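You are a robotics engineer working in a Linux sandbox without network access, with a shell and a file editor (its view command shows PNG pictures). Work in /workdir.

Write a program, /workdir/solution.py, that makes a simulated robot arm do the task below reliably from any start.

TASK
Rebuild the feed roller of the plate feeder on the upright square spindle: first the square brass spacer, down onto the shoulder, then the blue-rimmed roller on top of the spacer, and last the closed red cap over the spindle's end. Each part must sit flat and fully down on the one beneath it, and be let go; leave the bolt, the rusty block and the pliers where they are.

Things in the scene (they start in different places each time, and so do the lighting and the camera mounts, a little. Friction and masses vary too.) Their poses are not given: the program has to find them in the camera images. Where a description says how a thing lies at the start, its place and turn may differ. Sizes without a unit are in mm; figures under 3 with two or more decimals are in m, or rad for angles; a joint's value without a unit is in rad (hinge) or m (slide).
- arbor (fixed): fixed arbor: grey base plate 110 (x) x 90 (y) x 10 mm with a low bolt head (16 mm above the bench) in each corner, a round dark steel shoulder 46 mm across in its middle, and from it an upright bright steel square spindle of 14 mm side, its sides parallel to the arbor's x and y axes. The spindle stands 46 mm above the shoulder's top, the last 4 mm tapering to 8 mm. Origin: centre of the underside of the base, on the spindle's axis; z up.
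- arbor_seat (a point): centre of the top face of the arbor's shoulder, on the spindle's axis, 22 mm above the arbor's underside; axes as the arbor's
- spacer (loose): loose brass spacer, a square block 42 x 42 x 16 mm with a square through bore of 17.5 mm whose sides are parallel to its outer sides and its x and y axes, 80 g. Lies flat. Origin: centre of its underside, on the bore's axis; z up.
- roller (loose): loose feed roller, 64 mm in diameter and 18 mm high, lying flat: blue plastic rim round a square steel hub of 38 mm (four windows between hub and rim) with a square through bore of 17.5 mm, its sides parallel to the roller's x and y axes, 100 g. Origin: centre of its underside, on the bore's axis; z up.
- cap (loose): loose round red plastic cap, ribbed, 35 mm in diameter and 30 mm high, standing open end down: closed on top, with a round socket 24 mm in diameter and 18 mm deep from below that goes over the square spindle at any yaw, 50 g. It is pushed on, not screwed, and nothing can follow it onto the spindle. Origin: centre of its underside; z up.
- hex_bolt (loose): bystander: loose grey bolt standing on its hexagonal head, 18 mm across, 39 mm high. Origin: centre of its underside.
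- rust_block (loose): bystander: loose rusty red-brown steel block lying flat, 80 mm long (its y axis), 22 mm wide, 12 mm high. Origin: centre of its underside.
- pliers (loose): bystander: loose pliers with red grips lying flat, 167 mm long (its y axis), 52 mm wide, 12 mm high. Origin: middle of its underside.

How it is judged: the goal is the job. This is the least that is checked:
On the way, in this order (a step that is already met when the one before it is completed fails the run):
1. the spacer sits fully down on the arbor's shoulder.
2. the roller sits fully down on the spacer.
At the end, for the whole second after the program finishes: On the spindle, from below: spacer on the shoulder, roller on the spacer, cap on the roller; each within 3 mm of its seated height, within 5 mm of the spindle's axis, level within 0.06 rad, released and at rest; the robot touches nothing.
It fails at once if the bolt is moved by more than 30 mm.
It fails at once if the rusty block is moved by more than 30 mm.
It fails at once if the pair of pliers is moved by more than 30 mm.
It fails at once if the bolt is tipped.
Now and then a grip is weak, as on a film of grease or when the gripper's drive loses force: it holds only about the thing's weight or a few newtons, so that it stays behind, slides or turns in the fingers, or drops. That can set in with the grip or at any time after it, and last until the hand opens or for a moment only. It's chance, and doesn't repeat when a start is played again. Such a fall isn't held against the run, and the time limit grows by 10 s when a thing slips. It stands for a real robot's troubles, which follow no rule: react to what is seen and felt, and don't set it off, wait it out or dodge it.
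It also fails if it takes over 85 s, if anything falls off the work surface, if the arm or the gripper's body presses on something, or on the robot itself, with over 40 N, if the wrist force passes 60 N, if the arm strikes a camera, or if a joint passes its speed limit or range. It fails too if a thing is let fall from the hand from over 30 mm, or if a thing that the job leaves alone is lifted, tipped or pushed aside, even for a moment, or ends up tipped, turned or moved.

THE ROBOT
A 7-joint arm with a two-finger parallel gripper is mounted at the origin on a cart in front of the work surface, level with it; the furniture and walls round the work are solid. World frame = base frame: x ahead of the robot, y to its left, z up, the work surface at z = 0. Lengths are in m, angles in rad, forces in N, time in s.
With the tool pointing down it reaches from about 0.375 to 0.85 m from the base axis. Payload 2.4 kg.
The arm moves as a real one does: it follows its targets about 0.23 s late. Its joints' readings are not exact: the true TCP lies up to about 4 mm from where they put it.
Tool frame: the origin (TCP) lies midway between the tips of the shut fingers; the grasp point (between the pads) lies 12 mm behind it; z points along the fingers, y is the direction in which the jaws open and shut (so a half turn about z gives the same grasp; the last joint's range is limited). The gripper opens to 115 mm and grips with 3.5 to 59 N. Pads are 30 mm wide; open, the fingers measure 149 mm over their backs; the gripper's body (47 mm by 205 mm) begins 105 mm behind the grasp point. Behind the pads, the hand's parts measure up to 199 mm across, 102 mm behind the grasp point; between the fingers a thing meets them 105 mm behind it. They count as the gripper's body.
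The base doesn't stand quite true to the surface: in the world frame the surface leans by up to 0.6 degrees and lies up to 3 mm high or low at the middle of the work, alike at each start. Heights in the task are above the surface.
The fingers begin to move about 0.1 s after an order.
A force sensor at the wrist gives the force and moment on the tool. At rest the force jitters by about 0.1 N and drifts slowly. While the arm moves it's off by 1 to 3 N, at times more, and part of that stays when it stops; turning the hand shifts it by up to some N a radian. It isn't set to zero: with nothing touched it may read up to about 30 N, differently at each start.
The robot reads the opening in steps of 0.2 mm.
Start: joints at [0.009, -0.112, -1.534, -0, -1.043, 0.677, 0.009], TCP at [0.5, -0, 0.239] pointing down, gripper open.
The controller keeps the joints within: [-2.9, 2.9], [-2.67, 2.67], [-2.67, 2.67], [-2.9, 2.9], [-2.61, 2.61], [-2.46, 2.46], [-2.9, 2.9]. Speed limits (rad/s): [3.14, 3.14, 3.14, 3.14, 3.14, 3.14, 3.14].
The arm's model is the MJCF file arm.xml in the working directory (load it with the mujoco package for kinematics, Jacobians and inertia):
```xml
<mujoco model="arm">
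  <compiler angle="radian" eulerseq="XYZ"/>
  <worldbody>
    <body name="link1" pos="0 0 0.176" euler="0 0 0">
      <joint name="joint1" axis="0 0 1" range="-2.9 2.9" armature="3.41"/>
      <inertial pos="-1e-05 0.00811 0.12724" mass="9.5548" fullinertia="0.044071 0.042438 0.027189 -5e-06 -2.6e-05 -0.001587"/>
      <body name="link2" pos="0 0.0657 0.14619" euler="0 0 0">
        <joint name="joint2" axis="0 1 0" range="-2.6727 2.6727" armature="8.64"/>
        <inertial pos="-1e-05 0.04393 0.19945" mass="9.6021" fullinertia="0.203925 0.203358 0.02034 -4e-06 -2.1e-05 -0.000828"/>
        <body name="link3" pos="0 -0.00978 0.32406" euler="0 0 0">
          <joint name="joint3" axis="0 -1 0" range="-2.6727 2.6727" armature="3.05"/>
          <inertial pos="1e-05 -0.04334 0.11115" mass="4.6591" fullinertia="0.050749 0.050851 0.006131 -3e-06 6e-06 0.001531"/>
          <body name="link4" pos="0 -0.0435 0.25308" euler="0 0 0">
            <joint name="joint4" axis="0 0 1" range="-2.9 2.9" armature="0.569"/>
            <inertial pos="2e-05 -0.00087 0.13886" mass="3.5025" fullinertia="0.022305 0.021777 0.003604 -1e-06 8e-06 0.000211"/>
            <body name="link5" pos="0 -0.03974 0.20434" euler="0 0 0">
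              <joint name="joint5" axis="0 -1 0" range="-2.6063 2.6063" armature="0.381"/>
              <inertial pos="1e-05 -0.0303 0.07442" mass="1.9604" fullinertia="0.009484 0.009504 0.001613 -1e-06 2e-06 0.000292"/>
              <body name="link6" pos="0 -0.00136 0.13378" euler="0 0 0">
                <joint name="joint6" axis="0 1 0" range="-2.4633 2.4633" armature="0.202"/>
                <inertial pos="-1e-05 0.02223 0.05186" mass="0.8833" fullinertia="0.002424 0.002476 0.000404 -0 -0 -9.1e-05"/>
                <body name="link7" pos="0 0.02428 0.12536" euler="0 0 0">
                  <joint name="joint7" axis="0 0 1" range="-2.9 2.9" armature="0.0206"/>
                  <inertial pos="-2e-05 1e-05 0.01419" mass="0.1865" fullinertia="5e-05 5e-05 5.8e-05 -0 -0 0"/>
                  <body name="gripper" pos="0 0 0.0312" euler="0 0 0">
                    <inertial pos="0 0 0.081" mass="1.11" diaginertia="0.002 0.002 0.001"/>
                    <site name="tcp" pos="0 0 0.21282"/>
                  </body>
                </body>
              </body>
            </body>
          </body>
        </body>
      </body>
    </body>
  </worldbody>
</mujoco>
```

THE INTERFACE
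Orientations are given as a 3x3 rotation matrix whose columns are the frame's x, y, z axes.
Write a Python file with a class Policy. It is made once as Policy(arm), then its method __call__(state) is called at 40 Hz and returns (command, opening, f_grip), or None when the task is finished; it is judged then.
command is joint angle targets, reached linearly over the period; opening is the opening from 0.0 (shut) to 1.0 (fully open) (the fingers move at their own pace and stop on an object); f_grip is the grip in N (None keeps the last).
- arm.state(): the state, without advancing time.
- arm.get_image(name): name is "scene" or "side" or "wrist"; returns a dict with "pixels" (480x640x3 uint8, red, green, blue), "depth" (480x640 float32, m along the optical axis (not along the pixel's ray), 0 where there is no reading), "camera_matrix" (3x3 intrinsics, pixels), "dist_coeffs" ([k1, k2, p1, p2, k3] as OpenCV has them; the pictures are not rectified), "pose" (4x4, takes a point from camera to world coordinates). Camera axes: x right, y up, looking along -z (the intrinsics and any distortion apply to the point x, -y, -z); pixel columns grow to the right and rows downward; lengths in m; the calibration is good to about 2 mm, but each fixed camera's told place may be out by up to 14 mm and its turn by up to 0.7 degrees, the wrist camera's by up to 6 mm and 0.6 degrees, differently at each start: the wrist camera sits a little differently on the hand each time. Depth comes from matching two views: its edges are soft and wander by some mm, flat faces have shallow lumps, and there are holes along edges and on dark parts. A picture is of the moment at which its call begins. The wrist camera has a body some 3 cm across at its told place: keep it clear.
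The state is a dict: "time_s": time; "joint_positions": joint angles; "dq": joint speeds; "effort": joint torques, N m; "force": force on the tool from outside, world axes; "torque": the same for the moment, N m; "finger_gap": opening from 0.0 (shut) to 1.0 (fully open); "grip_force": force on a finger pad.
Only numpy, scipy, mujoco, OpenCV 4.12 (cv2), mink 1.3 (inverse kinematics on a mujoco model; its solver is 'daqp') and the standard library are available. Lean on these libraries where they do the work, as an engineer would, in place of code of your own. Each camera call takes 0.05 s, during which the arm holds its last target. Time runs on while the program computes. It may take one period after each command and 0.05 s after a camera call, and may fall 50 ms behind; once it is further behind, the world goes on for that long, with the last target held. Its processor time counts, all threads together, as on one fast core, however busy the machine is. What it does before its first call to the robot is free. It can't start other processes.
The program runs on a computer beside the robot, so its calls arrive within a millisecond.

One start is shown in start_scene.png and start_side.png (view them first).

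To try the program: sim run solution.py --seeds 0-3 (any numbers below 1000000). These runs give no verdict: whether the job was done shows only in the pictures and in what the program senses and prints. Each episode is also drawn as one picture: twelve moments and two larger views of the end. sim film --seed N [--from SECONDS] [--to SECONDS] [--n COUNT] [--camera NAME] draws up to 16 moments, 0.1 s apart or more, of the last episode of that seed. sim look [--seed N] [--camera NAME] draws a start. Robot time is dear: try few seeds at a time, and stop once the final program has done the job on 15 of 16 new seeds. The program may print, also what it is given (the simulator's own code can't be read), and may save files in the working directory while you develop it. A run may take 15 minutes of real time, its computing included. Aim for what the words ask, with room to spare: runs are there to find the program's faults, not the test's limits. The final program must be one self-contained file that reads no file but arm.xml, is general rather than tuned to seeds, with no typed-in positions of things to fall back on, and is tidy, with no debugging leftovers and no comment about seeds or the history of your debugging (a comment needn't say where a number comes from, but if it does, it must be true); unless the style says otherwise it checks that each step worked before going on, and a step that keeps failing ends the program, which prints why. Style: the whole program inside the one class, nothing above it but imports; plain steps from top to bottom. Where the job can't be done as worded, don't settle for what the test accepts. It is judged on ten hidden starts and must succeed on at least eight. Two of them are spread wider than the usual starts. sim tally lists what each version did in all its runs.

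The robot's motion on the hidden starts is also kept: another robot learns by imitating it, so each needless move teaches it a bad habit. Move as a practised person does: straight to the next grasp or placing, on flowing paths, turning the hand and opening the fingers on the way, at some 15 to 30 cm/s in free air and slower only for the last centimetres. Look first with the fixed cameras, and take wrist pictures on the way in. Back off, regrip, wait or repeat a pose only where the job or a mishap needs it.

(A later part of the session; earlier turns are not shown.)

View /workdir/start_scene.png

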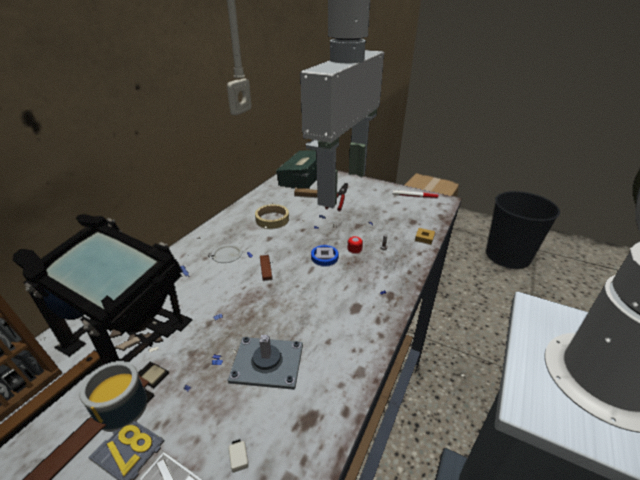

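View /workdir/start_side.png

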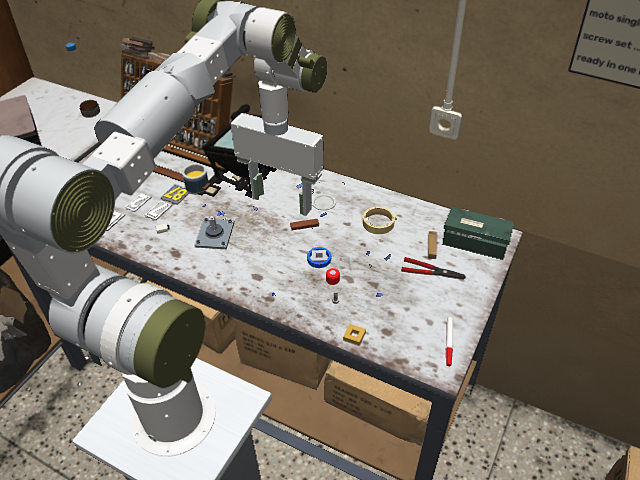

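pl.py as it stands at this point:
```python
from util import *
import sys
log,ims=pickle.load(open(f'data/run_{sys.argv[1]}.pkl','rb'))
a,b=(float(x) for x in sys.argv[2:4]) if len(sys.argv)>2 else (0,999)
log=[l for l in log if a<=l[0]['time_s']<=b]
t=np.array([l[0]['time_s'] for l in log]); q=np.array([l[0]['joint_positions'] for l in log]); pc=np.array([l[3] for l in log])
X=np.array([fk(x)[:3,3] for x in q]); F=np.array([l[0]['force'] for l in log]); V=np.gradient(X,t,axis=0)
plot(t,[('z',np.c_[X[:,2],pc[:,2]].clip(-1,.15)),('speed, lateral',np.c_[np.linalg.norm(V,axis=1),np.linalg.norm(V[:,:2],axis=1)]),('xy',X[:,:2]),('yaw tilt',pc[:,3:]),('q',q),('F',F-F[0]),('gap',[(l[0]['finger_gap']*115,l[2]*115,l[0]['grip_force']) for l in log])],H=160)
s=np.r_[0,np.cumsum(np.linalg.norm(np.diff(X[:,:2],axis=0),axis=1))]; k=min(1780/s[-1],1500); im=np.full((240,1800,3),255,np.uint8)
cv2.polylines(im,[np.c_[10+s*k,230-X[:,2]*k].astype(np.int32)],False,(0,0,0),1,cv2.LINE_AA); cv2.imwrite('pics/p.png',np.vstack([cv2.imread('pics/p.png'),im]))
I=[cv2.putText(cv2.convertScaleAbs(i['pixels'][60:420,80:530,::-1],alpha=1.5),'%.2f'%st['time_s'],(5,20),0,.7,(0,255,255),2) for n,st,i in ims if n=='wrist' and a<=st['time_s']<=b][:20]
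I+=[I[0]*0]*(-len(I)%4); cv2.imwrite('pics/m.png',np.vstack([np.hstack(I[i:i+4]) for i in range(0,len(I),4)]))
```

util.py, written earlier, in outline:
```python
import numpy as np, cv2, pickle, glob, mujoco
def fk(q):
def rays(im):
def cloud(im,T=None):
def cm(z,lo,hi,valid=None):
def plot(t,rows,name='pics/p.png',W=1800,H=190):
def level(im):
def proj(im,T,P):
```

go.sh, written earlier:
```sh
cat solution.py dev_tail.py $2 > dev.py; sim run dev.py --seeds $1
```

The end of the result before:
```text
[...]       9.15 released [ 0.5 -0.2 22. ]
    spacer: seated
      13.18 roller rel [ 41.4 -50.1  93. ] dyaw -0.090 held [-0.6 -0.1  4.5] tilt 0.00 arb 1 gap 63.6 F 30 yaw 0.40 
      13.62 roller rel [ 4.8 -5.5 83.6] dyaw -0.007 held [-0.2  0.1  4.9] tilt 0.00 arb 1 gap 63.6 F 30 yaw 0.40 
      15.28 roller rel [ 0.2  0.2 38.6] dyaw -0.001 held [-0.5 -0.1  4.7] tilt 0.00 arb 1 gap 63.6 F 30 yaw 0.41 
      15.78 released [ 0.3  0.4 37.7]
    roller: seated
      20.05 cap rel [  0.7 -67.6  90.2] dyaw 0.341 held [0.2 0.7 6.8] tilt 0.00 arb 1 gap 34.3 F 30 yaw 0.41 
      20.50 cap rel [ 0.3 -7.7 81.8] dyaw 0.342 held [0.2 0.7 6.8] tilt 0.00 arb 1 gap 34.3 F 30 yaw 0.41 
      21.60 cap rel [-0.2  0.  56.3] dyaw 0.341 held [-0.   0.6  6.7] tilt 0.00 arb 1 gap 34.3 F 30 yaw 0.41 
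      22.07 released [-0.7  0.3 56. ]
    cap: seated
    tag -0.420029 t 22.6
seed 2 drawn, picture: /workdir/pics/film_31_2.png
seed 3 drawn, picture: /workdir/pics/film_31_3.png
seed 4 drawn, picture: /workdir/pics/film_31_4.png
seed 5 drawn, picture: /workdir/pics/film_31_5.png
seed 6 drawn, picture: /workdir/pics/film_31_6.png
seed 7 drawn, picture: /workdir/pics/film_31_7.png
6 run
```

```bash
cd /workdir; cat > inj_tail.py <<'E'

import json
Dev=Policy
class Policy(Dev):
    phase=None; slack=None; plan=None
    def __call__(s,st):
        r=super().__call__(st)
        if r is None: return r
        if s.plan is None: s.plan=json.load(open('inj.json'))['%.6f'%s.arm.ims[1][2]['pose'][0,3]]
        t=st['time_s']
        if s.phase and s.phase[1].name in s.plan:
            ph,v=s.plan[s.phase[1].name]
            d=np.linalg.norm((s.tcp-s.arbor.origin)[:2])*1e3 if ph=='carry' else (s.tcp[2]-s.arbor.origin[2])*1e3
            if ph==s.phase[0] and d<v: s.slack=(t+(.6 if ph=='lift' else .3),st['finger_gap']+.015); del s.plan[s.phase[1].name]; print('  %.2f INJECT'%t,ph,v)
        if s.slack and t<s.slack[0] and r[1]==0: r=(r[0],s.slack[1],r[2])
        return r
    def lift(s,p): s.phase=('lift',p); return (yield from super().lift(p))
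    def carry(s,p): s.phase=('carry',p); return (yield from super().carry(p))
    def thread(s,p): s.phase=('thread',p); return (yield from super().thread(p))
E
cat > inj.json <<'E'
{"-0.419925":{"spacer":["lift",99],"roller":["carry",220],"cap":["carry",110]},
 "-0.411927":{"spacer":["carry",100],"roller":["carry",60],"cap":["carry",230]},
 "-0.419947":{"spacer":["thread",88],"roller":["carry",25],"cap":["carry",50]}}
E
sh go.sh 3,4,6 inj_tail.py | grep -v " rel "
```

```text
seed 3: ran (36.08 s, 0.05 s of it while the program computed)
  peaks (forces smoothed over 0.04 s; joint_speed as a share of its limit): {'wrist_N': 4.01, 'joint_speed': 0.24}
  printed:
      3.02 INJECT lift 99
    spacer: it slipped out of the fingers
      3.88 recover gap 30.1 F 0.0 [ 526.8 -210.9   94.2]
      4.83 found [ 522.1 -264.5   -0.4] True [  0.5  -1.6 100. ]
      11.95 released [ 0.7  0.3 22. ]
    spacer: seated
      16.18 INJECT carry 220
    roller: it has turned in the fingers
      16.75 recover gap 48.3 F 0.0 [526.   55.7 101.4]
      18.75 found [576.8 -22.7   0.9] False [  0.   0. 100.]
      24.88 released [ 0.3  0.2 37.4]
    roller: seated
      27.73 INJECT carry 110
    cap: it slipped out of the fingers
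      28.27 recover gap 25.8 F 0.0 [506.2 103.6  96.8]
      29.40 found [494.9 -44.2   0.8] False [  0.   0. 100.]
    cap: it is not where it was seen
      30.73 recover gap 55.0 F 0.0 [496.9 -35.4  77.8]
      33.58 found [496.3 -38.2   7.5] True [-36.4 -11.2  92.5]
    Stopping: the cap cannot be found at rest.
    tag -0.419925 t 33.6
seed 4: ran (78.2 s, 0.15 s of it while the program computed)
  peaks (forces smoothed over 0.04 s; joint_speed as a share of its limit): {'wrist_N': 23.49, 'joint_speed': 0.55}
  printed:
      3.45 INJECT carry 100
    spacer: it slipped out of the fingers
      4.00 recover gap 30.1 F 0.0 [515.5 158.2  91.5]
      5.05 found [472.3  84.6   1.9] True [  1.   -1.4 100. ]
    spacer: it slipped out of the fingers
      8.05 recover gap 29.7 F 0.0 [470.6  82.   27.4]
      9.10 found [466.9  82.8   2.5] True [  1.   -0.9 100. ]
      14.75 released [-0.6 -0.5 21.9]
    spacer: seated
      20.05 INJECT carry 60
    roller: it has turned in the fingers
      20.48 recover gap 62.9 F 0.0 [517.2 158.5  92.2]
      21.93 found [471.1  66.4   1.5] True [  1.1  -1.  100. ]
      27.35 released [-0.4 -0.1 37.6]
    roller: seated
      31.23 INJECT carry 230
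    cap: it slipped out of the fingers
      31.77 recover gap 25.8 F 0.0 [544.4  83.6 102.4]
      32.80 found [490.3 100.4   2.6] False [  0.   0. 100.]
    cap: it caught on the spindle
    cap: it caught on the spindle
    cap: it caught on the spindle
    cap: it caught on the spindle
    cap: it caught on the spindle
    cap: it caught on the spindle
    cap: it will not go over the spindle
      46.23 recover gap 34.5 F 30.0 [517.2 165.2  86.2]
      50.40 found [554.1 258.5   1.9] True [  1.2  -0.8 100. ]
    cap: it caught on the spindle
    cap: it caught on the spindle
    cap: it caught on the spindle
    cap: it caught on the spindle
    cap: it caught on the spindle
    cap: it caught on the spindle
    cap: it will not go over the spindle
      62.40 recover gap 34.1 F 30.0 [515.7 162.8  85.3]
      66.60 found [561.2 257.3   1.8] True [  1.2  -0.9 100. ]
    cap: it has turned in the fingers
      70.67 recover gap 33.9 F 30.0 [515.7 165.2  76.6]
      75.30 found [569.5 251.5   1.6] True [  1.2  -1.  100. ]
    cap: there is no room for the fingers
      75.80 recover gap 55.0 F 0.0 [571.  251.9 101. ]
      76.75 found [569.7 251.4   2.2] True [  1.2  -1.  100. ]
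    Stopping: the cap is not on after 5 tries (there is no room for the fingers).
    tag -0.411927 t 76.8
seed 6: ran (26.49 s, 0.07 s of it while the program computed)
  peaks (forces smoothed over 0.04 s; joint_speed as a share of its limit): {'wrist_N': 30.48, 'joint_speed': 0.4}
  printed:
      4.45 INJECT thread 88
    spacer: it slipped out of the fingers
      5.00 recover gap 30.1 F 0.0 [515.5 110.8  75.9]
      6.08 found [513.2 112.4  25. ] True [  1.   -1.4 100. ]
    spacer: seated
      11.35 INJECT carry 25
    roller: it slipped out of the fingers
      11.95 recover gap 45.9 F 0.0 [517.8 111.   82. ]
      13.03 found [515.9 112.4  40.8] True [  0.9  -1.5 100. ]
    roller: seated
      16.52 INJECT carry 50
    cap: it has turned in the fingers
      16.90 recover gap 35.6 F 5.2 [515.  103.9  93. ]
      18.23 found [513.2 104.3  64.9] True [ -5.4 -52.3  85.1]
    cap: it caught on the spindle
      24.60 released [-0.6  0.4 56.3]
    cap: seated
    tag -0.419947 t 25.1
seed 3 drawn, picture: /workdir/pics/film_34_3.png
seed 4 drawn, picture: /workdir/pics/film_34_4.png
seed 6 drawn, picture: /workdir/pics/film_34_6.png
3 run
```

```bash
cd /workdir; python pl.py -0.419925 27 34; cp pics/m.png pics/m2.png; python pl.py -0.411927 30 42; cp pics/m.png pics/m3.png; python pl.py -0.419947 15 26; sim film --seed 3 --from 27.8 --to 30.8 --n 16 --camera wrist; python - <<'E'
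from util import *
log,ims=pickle.load(open('data/run_-0.411927.pkl','rb'))
for l in log[::2]:
    s=l[0]
    if 7<s['time_s']<8.2: print('%.2f gap %.1f F %.1f z %.1f'%(s['time_s'],s['finger_gap']*115,s['grip_force'],1e3*fk(s['joint_positions'])[2,3]),s['force'])
E
```

View /workdir/pics/m2.png

View /workdir/pics/m3.png

View /workdir/pics/m.png

```text
picture: /workdir/pics/part_0_3.png
7.05 gap 62.0 F 0.0 z 20.4 [-19.7941  -1.4438  -6.5851]
7.10 gap 62.0 F 0.0 z 16.7 [-20.006   -1.8723  -6.7675]
7.15 gap 62.0 F 0.0 z 13.7 [-19.6849  -2.0873  -6.8923]
7.20 gap 62.0 F 0.0 z 11.5 [-19.8487  -1.7803  -6.887 ]
7.25 gap 62.0 F 0.0 z 9.9 [-19.8512  -1.5482  -6.7662]
7.30 gap 62.0 F 0.0 z 8.9 [-19.2686  -1.6579  -6.5021]
7.35 gap 59.4 F 0.0 z 8.3 [-19.658   -1.5244  -6.5443]
7.40 gap 54.4 F 0.0 z 7.9 [-19.5997  -1.4902  -6.4501]
7.45 gap 48.7 F 0.0 z 7.6 [-19.9848  -1.62    -6.5878]
7.50 gap 42.6 F 0.0 z 7.4 [-19.6245  -1.6289  -6.7386]
7.55 gap 41.7 F 30.0 z 7.3 [-19.978   -1.6381  -3.8996]
7.60 gap 41.7 F 30.0 z 7.3 [-19.9957  -1.6283  -4.2118]
7.65 gap 41.7 F 30.0 z 7.3 [-20.2016  -1.6226  -3.7998]
7.70 gap 41.7 F 30.0 z 7.3 [-20.3184  -1.6119  -3.1207]
7.75 gap 41.9 F 7.2 z 7.1 [-19.6088  -1.4473  -6.0982]
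7.80 gap 41.9 F 3.7 z 6.9 [-19.4472  -1.2834  -6.6745]
7.85 gap 41.9 F 3.4 z 7.0 [-19.6494  -1.4813  -7.104 ]
7.90 gap 41.9 F 3.4 z 7.7 [-17.4962  -0.7322  -8.4999]
7.95 gap 41.9 F 3.4 z 10.9 [-21.0586  -0.6627  -9.0483]
8.00 gap 41.5 F 2.7 z 17.6 [-21.6409  -0.7011  -8.7216]
8.05 gap 29.7 F 0.0 z 27.4 [-20.1253  -2.2122  -7.0641]
8.10 gap 17.3 F 0.0 z 38.5 [-20.0513  -2.6174  -7.0495]
8.15 gap 6.6 F 0.0 z 49.2 [-19.7412  -3.8809  -5.5439]
Traceback (most recent call last):
  File "/workdir/pl.py", line 12, in <module>
    I+=[I[0]*0]*(-len(I)%4); cv2.imwrite('pics/m.png',np.vstack([np.hstack(I[i:i+4]) for i in range(0,len(I),4)]))
        ~^^^
IndexError: list index out of range
```

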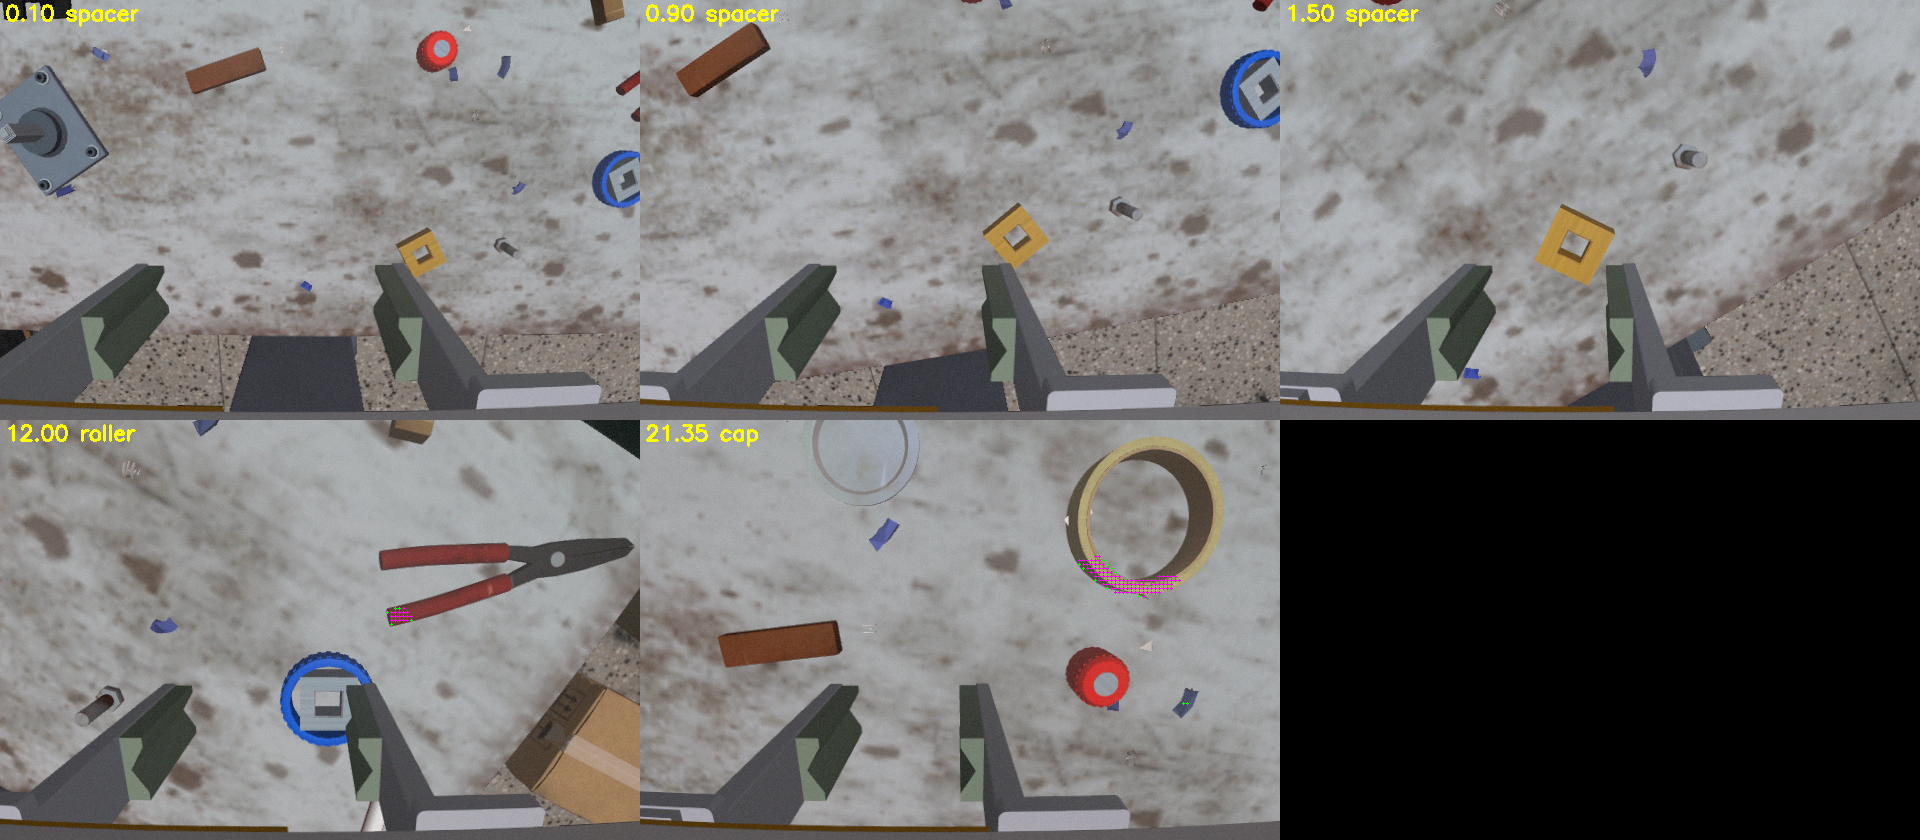

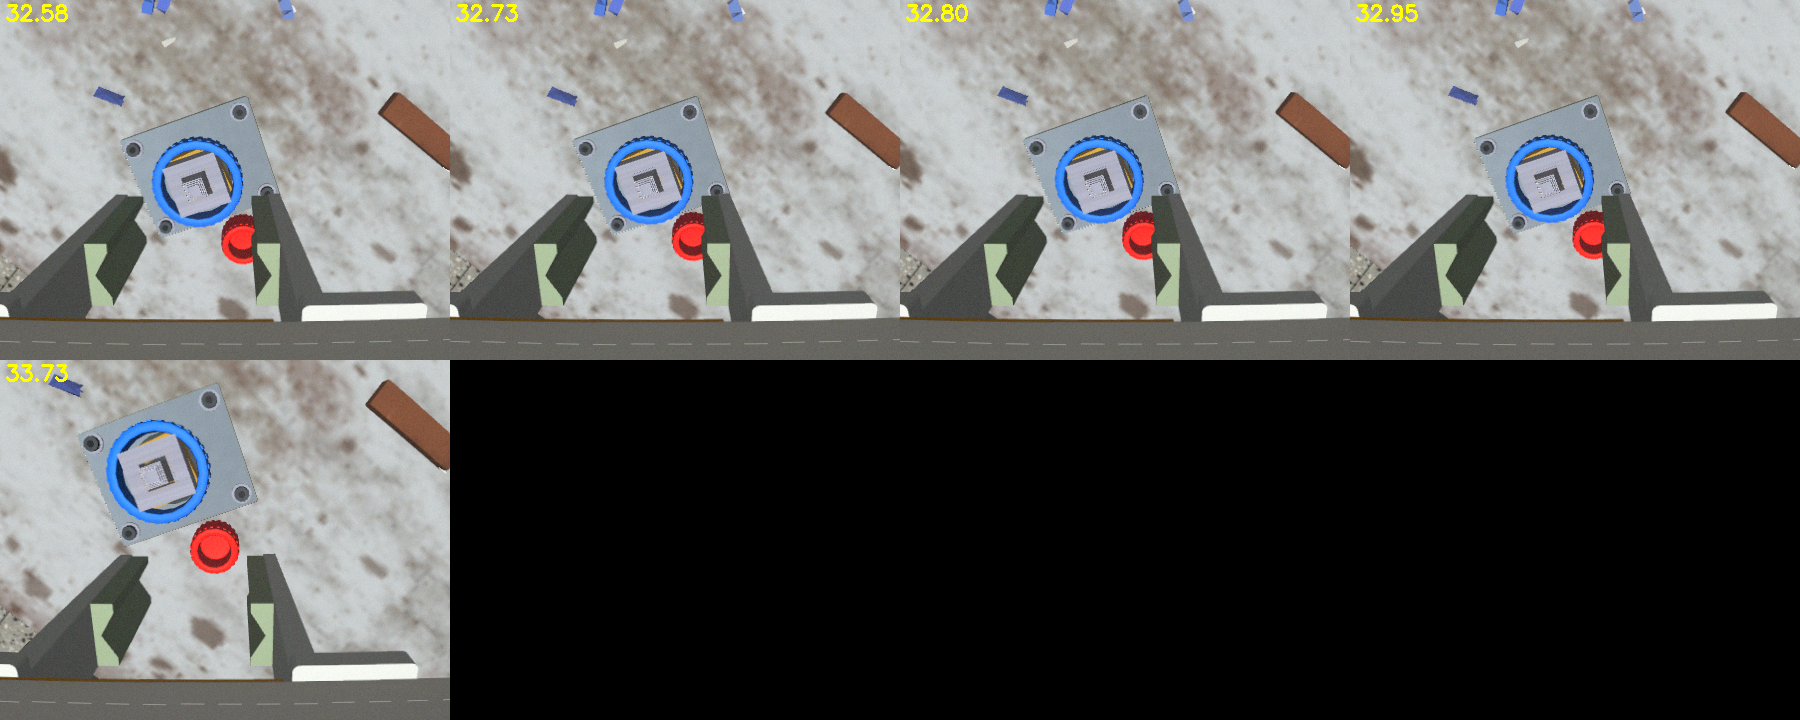

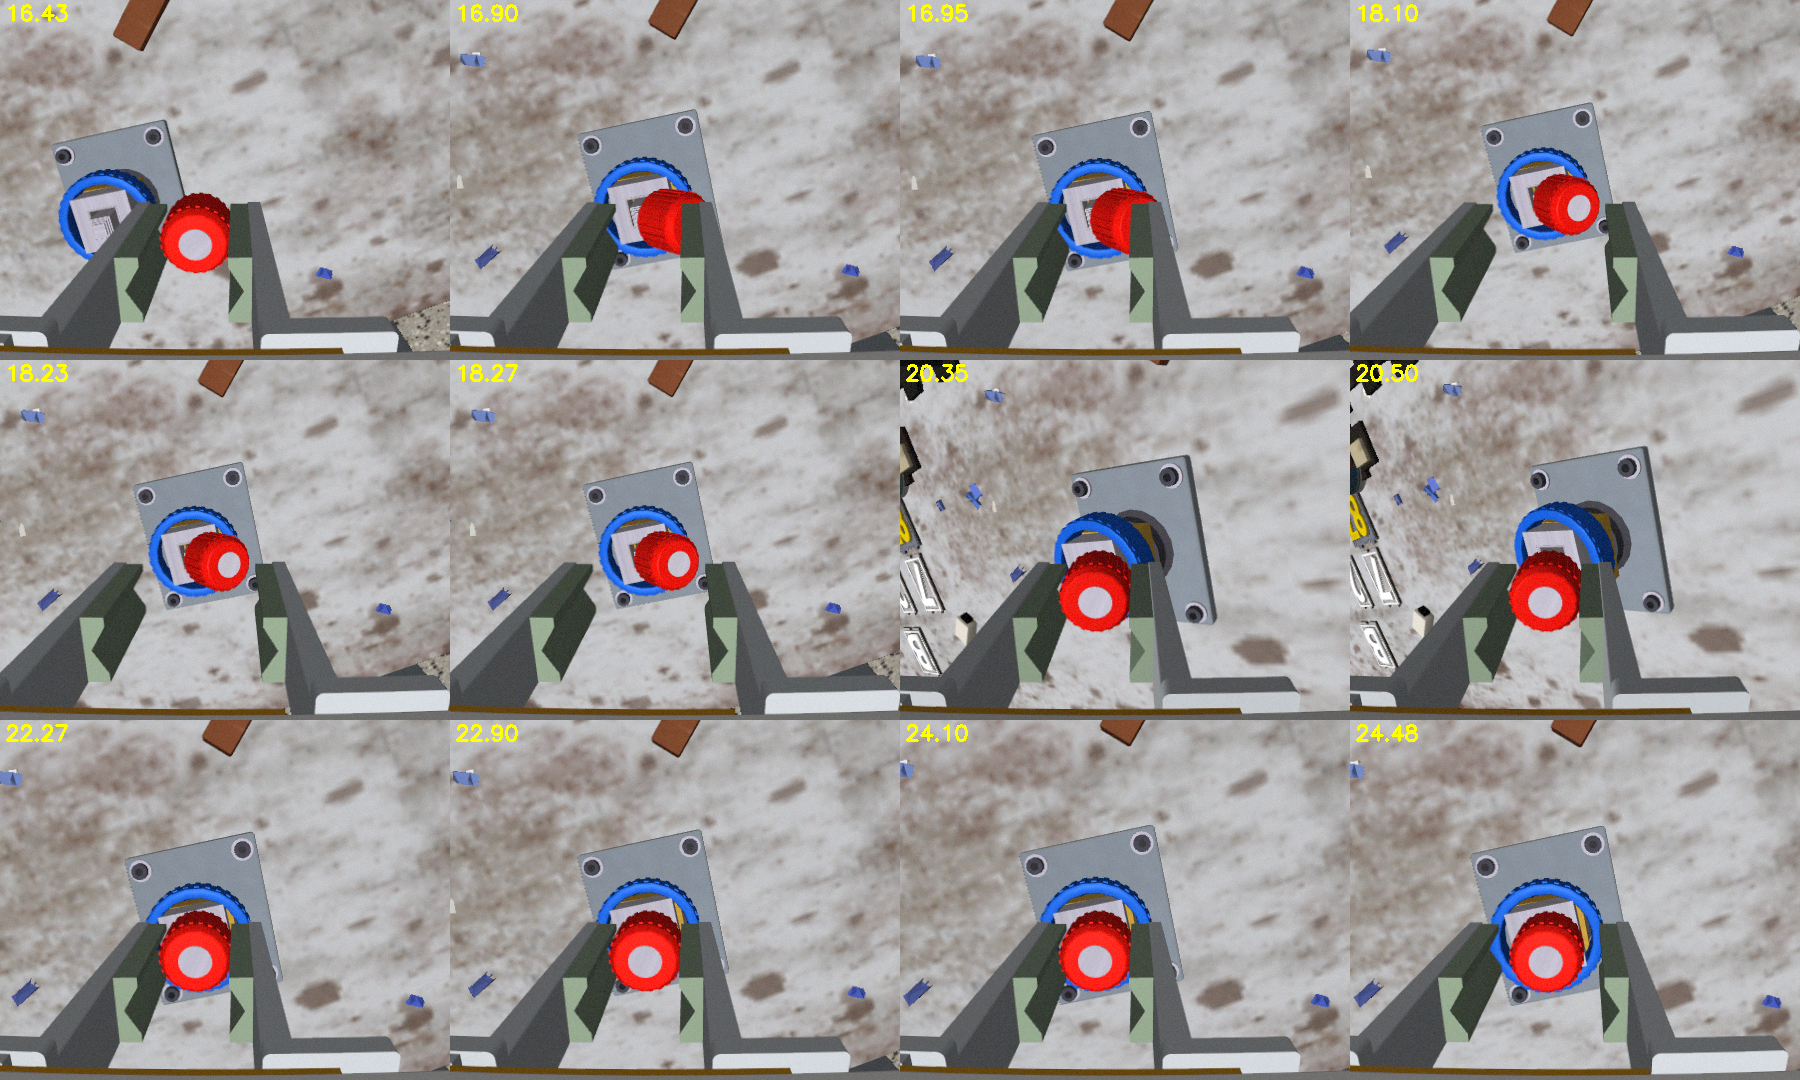

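View /workdir/pics/part_0_3.png

```bash
cd /workdir; sed -n 70,385p solution.py
```

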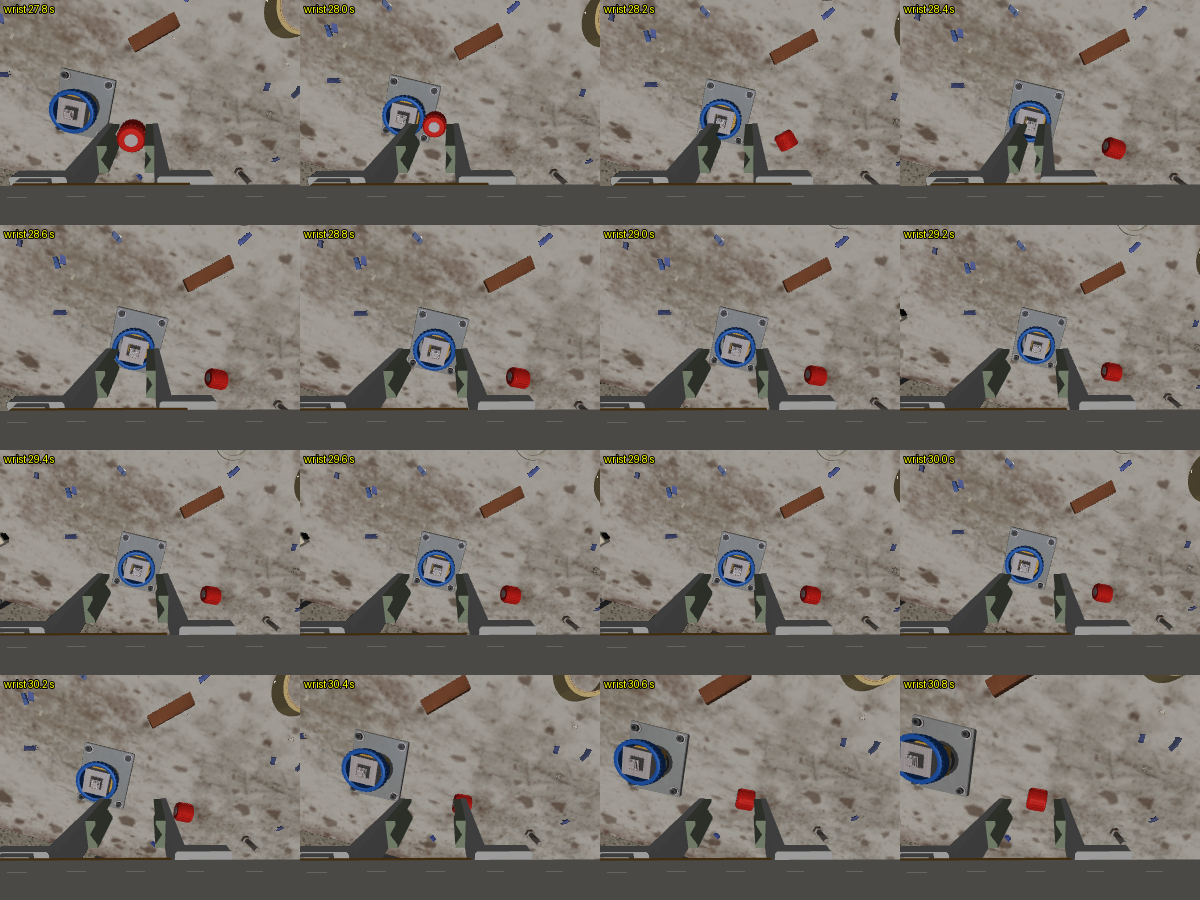

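```text
        self.forces = deque(maxlen=8)
        self.script = self.job()

    def __call__(self, state):
        self.state = state
        self.forces.append(state["force"][2])
        self.tcp, self.tool = self.hand_at(state["joint_positions"])
        return next(self.script, None)

    # ------------------------------------------------------------------ the job

    def job(self):
        self.commanded.update(self.state["joint_positions"])
        self.posture_task.set_target(self.state["joint_positions"])
        self.pose = np.r_[self.tcp, self.yaw_of(self.tool @ self.DOWN), 0.0, 0.0]
        self.goal = self.pose.copy()
        self.velocity = np.zeros(6)
        self.pace = np.zeros(3)

        trouble = self.survey()
        if trouble:
            print(f"Stopping: {trouble}.")
            return
        for part in self.parts:
            for _ in range(self.TRIES):
                trouble = yield from self.fit(part)
                if trouble:
                    print(f"{part.name}: {trouble}")
                    lost = yield from self.recover(part)
                    if lost:
                        print(f"Stopping: the {part.name} {lost}.")
                        return
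                if self.is_seated(part):
                    print(f"{part.name}: seated")
                    break
            else:
                print(f"Stopping: the {part.name} is not on after {self.TRIES} tries ({trouble}).")
                return
        yield from self.until(lambda: abs(self.tcp[2] - self.goal[2]) < 0.003)

    def survey(self):
        """Find everything with the fixed cameras, then sharpen it with the wrist camera."""
        scene, side, wrist = (self.look(name) for name in ("scene", "side", "wrist"))
        if not self.calibrate_wrist(wrist):
            return "the wrist camera does not show the finger pads"
        score, rough = max((self.spot_arbor(view) for view in (scene, wrist)), key=lambda s: s[0])
        if score < 0.3:
            return "the arbor is not in sight"
        self.arbor = SimpleNamespace(origin=self.on_bench(wrist, rough), axes=wrist.bench, measured=False)
        self.measure_arbor(wrist)
        self.tall = self.tall_things(scene)
        for part in self.parts:
            if not self.spot_part(part, (scene, side, wrist)):
                return f"the {part.name} is not in sight"
            self.measure_part(part, wrist)
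        return None

    def fit(self, part):
        for step in (self.reach, self.grasp, self.lift, self.carry, self.thread, self.release):
            trouble = yield from step(part)
            if trouble:
                return trouble
        return None

    def reach(self, part):
        """Go over the part, turning the hand and setting the fingers on the way."""
        part.grip_yaw = None
        bench = self.on_bench(self.wrist_view, part.origin)[2]
        top = part.origin[2] + part.height
        pose, self.opening, _ = self.plan_grasp(part)
        pose[2] = max(bench + self.OVER_SPINDLE, top + 0.03)
        self.head_for(pose)
        if self.way_across(self.tcp) > 0.2:
            yield from self.until(lambda: self.way_across(self.tcp) < 0.16)
            self.measure_part(part, self.look())
            pose, self.opening, _ = self.plan_grasp(part)
            self.aim(pose)
        yield from self.until(lambda: self.way_across(self.pose) < 0.03)
        if self.way_across(self.arbor.origin) > 0.09:
            self.go_to_height(max(bench + self.OVER_BOLT, top + 0.02), max(self.pace[1], 0.08))
        yield from self.until(lambda: self.way_across(self.tcp) < 0.010 and self.way_left() < 0.05)
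        if not self.measure_part(part, self.look()):
            part.not_at.append(part.origin)
            return "it is not where it was seen"
        return None

    def grasp(self, part):
        """Come down round the part and shut the fingers on it."""
        pose, self.opening, room = self.plan_grasp(part)
        if room < 0:
            return "there is no room for the fingers"
        self.aim(pose)
        yield from self.until(lambda: self.way_left(commanded=True) < 0.010
                              and abs(self.gap() - self.opening) < 0.008)
        self.go_to_height(pose[2], 0.15)
        bumped = self.feeler(10)
        yield from self.until(lambda: self.pose[2] < pose[2] + part.height + 0.008 or bumped())
        self.go_to_height(pose[2], 0.07)
        yield from self.until(lambda: self.tcp[2] < pose[2] + 0.005 or bumped())
        if bumped():
            self.halt()
            return "the fingers met something on the way down"
        self.opening = 0.0
        gaps = []
        while len(gaps) < 16 or gaps[-4] - gaps[-1] > 0.0005:
            gaps.append(self.gap())
            yield self.advance()
        return None if self.holds(part) else "the fingers shut on nothing"

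    def lift(self, part):
        """Raise the part clear of what stands round it."""
        start = self.pose[2]
        on_spindle = np.linalg.norm((part.origin - self.arbor.origin)[:2]) < 0.085
        self.go_to_height(max(self.arbor.origin[2] + self.OVER_SPINDLE + part.tips, start + 0.01), 0.22)
        clear = self.goal[2] - 0.008 if on_spindle else min(start + 0.032, self.goal[2] - 0.008)
        snagged = self.feeler(20)
        yield from self.until(lambda: self.pose[2] > clear or snagged() or not self.holds(part))
        if snagged():
            self.halt()
            yield from self.open_fingers(part)
            return "it is stuck"
        return None if self.holds(part) else "it stayed behind"

    def carry(self, part):
        """Bring the bore over the spindle, measuring both in wrist pictures on the way."""
        part.place_yaw = None
        self.head_for(self.plan_placing(part, self.OVER_SPINDLE))
        sighted = False
        for distance in (0.07, 0.008):
            yield from self.until(lambda: self.way_across(self.tcp) < distance or not self.holds(part))
            trouble = self.check_hold(part)
            if trouble:
                return trouble
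            sighted |= self.arbor.in_sight
            pose = self.plan_placing(part, self.SPINDLE_TOP + 0.008)
            self.aim(pose)
            self.go_to_height(pose[2], 0.03)
        return None if sighted else "the arbor is not where it was seen"

    def thread(self, part):
        """Lower the part over the spindle's tip by feel, then down onto its seat."""
        for nudge in ([0, 0], [0, 0], [0.0015, 0], [-0.0015, 0], [0, 0.0015], [0, -0.0015]):
            pose = self.plan_placing(part, self.SPINDLE_TOP)
            pose[:2] += nudge
            tip = pose[2]
            seat = tip - self.SPINDLE_TOP + part.seat
            self.aim(pose)
            self.go_to_height(tip + 0.001, 0.04)
            yield from self.until(lambda: self.pose[2] < tip + 0.006 and self.lined_up()
                                  or not self.holds(part), 2.0)
            touched = self.feeler(5)
            for height, speed in ((tip - 0.005, 0.025), (seat + 0.0003, 0.05)):
                self.go_to_height(seat - 0.0012, speed)
                yield from self.until(lambda: self.tcp[2] < height or touched() or not self.holds(part), 2.0)
            self.halt(sideways=False)
            trouble = self.check_hold(part)
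            if trouble or self.is_seated(part):
                return trouble
            print(f"{part.name}: it caught on the spindle")
            self.go_to_height(self.plan_placing(part, self.SPINDLE_TOP)[2] + 0.012, 0.08)
            yield from self.until(lambda: self.tcp[2] > self.goal[2] - 0.003 or not self.holds(part))
            trouble = self.check_hold(part)
            if trouble:
                return trouble
        return "it will not go over the spindle"

    def release(self, part):
        """Let go, rise past the spindle and see that the part has stayed on its seat."""
        yield from self.open_fingers(part)
        top = self.arbor.origin[2] + max(self.SPINDLE_TOP, part.seat + part.height)
        self.go_to_height(top + 0.022, 0.22)
        yield from self.until(lambda: self.pose[2] > top - 0.012)
        view = self.look()
        seen = self.measure_part(part, view)
        for later in self.parts[self.parts.index(part) + 1:][:1]:
            self.measure_part(later, view)
        yield from self.until(lambda: self.pose[2] > top)
        return None if seen and self.is_seated(part) else "it did not stay on its seat"

    def recover(self, part):
        """After a mishap: empty the hand, then find where the part has come to rest."""
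        self.brake()
        if self.opening == 0 and self.holds(part):
            yield from self.set_down(part)
        self.opening = max(self.opening, part.width + 0.025)
        yield from self.until(lambda: self.gap() > part.width + 0.004)
        self.go_to_height(max(self.pose[2], self.arbor.origin[2] + 0.12), 0.2)
        yield from self.until(lambda: self.way_left() < 0.01)
        for _ in range(12):
            before = part.origin
            if not self.measure_part(part, self.look(), within=0.3):
                views = [self.look(name) for name in ("scene", "side", "wrist")]
                if not self.spot_part(part, views):
                    self.go_to_height(self.arbor.origin[2] + 0.24, self.SPEED)
                    yield from self.until(lambda: self.way_left() < 0.01)
                    continue
            if np.linalg.norm(part.origin - before) < 0.002:
                return None
            yield from self.until(lambda: False, 0.1)
        return "cannot be found at rest"

    def set_down(self, part):
        """Put a badly held part on the nearest free patch of the bench and let go."""
        spot = self.free_spot(self.look(), part)
        self.go_to_height(max(self.pose[2], self.arbor.origin[2] + self.OVER_SPINDLE + 0.015), 0.15)
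        yield from self.until(lambda: self.way_left(commanded=True) < 0.01)
        self.head_for(np.r_[spot[:2], self.goal[2:4], 0, 0])
        yield from self.until(lambda: self.way_left(commanded=True) < 0.01 or not self.holds(part))
        touched = self.feeler(5)
        for height, speed in ((part.width / 2 + 0.025, 0.15), (part.tips + 0.001, 0.03)):
            self.go_to_height(spot[2] + height - 0.001, speed)
            yield from self.until(lambda: self.tcp[2] < spot[2] + height + speed * 0.1 - 0.003
                                  or touched() or not self.holds(part))
        self.halt()
        yield from self.open_fingers(part)

    def open_fingers(self, part):
        held = self.gap()
        self.opening = max(held, part.width) + 0.02
        yield from self.until(lambda: self.gap() > held + 0.002)

    # ------------------------------------------------------------------- checks

    def gap(self):
        return self.state["finger_gap"] * self.STROKE

    def holds(self, part):
        return self.gap() > 0.75 * part.width

    def feeler(self, newtons):
        """A test for whether the upright force has changed by so much from now."""
        start = np.median(self.forces)
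        return lambda: abs(self.forces[-1] - start) > newtons

    def check_hold(self, part):
        """Measure the arbor and the held part in one wrist picture."""
        if not self.holds(part):
            return "it slipped out of the fingers"
        view = self.look()
        self.measure_arbor(view)
        part.origin = view.tcp + view.tool @ part.held_origin
        if not self.measure_part(part, view, level=view.tool @ part.held_axes[:, 2]):
            return "it has turned in the fingers"
        part.held_origin = view.tool.T @ (part.origin - view.tcp)
        part.held_axes = view.tool.T @ part.axes
        return "it has tipped in the fingers" if -part.held_axes[2, 2] < np.cos(0.25) else None

    def is_seated(self, part):
        x, y, z = (part.origin - self.arbor.origin) @ self.arbor.axes
        level = part.axes[:, 2] @ self.arbor.axes[:, 2] > np.cos(0.08)
        return part.measured and level and np.hypot(x, y) < 0.005 and abs(z - part.seat) < 0.0025

    def lined_up(self):
        turn = Rotation.from_matrix(self.tool.T @ self.tool_axes(self.goal)).magnitude()
        return self.way_across(self.tcp) < 0.0009 and turn < 0.02

    # ----------------------------------------------------------------- planning

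    def plan_grasp(self, part):
        """The grasp with room for the hand that takes least turning: pose, opening, room."""
        normal = part.axes[:, 2]
        tilt = self.tilt_between([0, 0, 1], normal) if normal[2] < np.cos(0.08) else np.zeros(2)
        position = part.origin + part.tips * normal
        part_yaw = self.yaw_of(Rotation.from_rotvec([*-tilt, 0]).as_matrix() @ part.axes)
        now = self.pose[3] if part.grip_yaw is None else part.grip_yaw
        if part.name == "spacer" and part.measured:
            # By its flats, or failing that by its corners, in the pads' grooves.
            grips = [(part_yaw + k * np.pi / 4, part.width * np.sqrt(1 + k % 2), 2.0 * (k % 2))
                     for k in range(-8, 9)]
        else:
            grips = [(now + k * np.pi / 18, part.width, 0.0) for k in range(-12, 13)]

        options = []
        for yaw, width, cost in grips:
            if abs(yaw) > 1.9:
                continue
            pose = np.r_[position, yaw, tilt]
            cost += abs(yaw - now) + 0.4 * abs(yaw) + self.crowding(position, yaw)
            if part.name != "cap" and part.measured and self.arbor.measured:
                cost += 0.7 * self.placing_yaw(part, part_yaw - yaw, yaw)[0]
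            near = (part.neighbours - position) @ self.tool_axes(pose)
            near = np.abs(near[near[:, 2] < part.tips - 0.007, :2])
            for margin, penalty in ((0.010, 0.0), (0.005, 0.6)):
                outer = width / 2 + margin + 2 * self.FINGER_HALF[1]
                room = self.room_round(near, [self.FINGER_HALF[0], outer])
                options.append((cost + penalty + 400 * max(0.0, 0.010 - room), pose, width + 2 * margin, room))
        _, pose, opening, room = min(options, key=lambda option: option[0])
        part.grip_yaw = pose[3]
        part.held_origin = np.array([0, 0, part.tips])
        part.held_axes = self.DOWN @ self.axes_along([0, 0, 1], part_yaw - pose[3])
        return pose, opening, room

    def plan_placing(self, part, height):
        """The hand pose that holds the part square on the spindle's axis, so high above the bench."""
        held = self.DOWN @ part.held_axes
        now = self.pose[3] if part.place_yaw is None else part.place_yaw
        part.place_yaw = self.placing_yaw(part, self.yaw_of(held), now)[1]
        pose = np.r_[0, 0, 0, part.place_yaw, 0, 0]
        if held[2, 2] < np.cos(0.05):
            pose[4:] = self.tilt_between(self.tool_axes(pose) @ part.held_axes[:, 2], self.arbor.axes[:, 2])
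        pose[:3] = self.arbor.origin + height * self.arbor.axes[:, 2] - self.tool_axes(pose) @ part.held_origin
        return pose

    def placing_yaw(self, part, yaw_in_hand, now):
        """Cost and hand yaw of the handiest way to match the bore to the spindle."""
        if part.name == "cap":
            yaws = now + np.arange(-12, 13) * np.pi / 18
        else:
            yaws = self.yaw_of(self.arbor.axes) - yaw_in_hand + np.arange(-6, 7) * np.pi / 2
        return min((abs(yaw - now) + 0.4 * abs(yaw) + self.crowding(self.arbor.origin, yaw), yaw)
                   for yaw in yaws if abs(yaw) < 1.9)

    def crowding(self, position, yaw):
        """Cost of the gripper's body coming close to the tall things on the bench."""
        near = (self.tall - complex(*position[:2])) * np.exp(-1j * yaw)
        return 150 * max(0.0, 0.03 - self.room_round(np.abs(np.c_[near.real, near.imag]), self.BODY_HALF))
```

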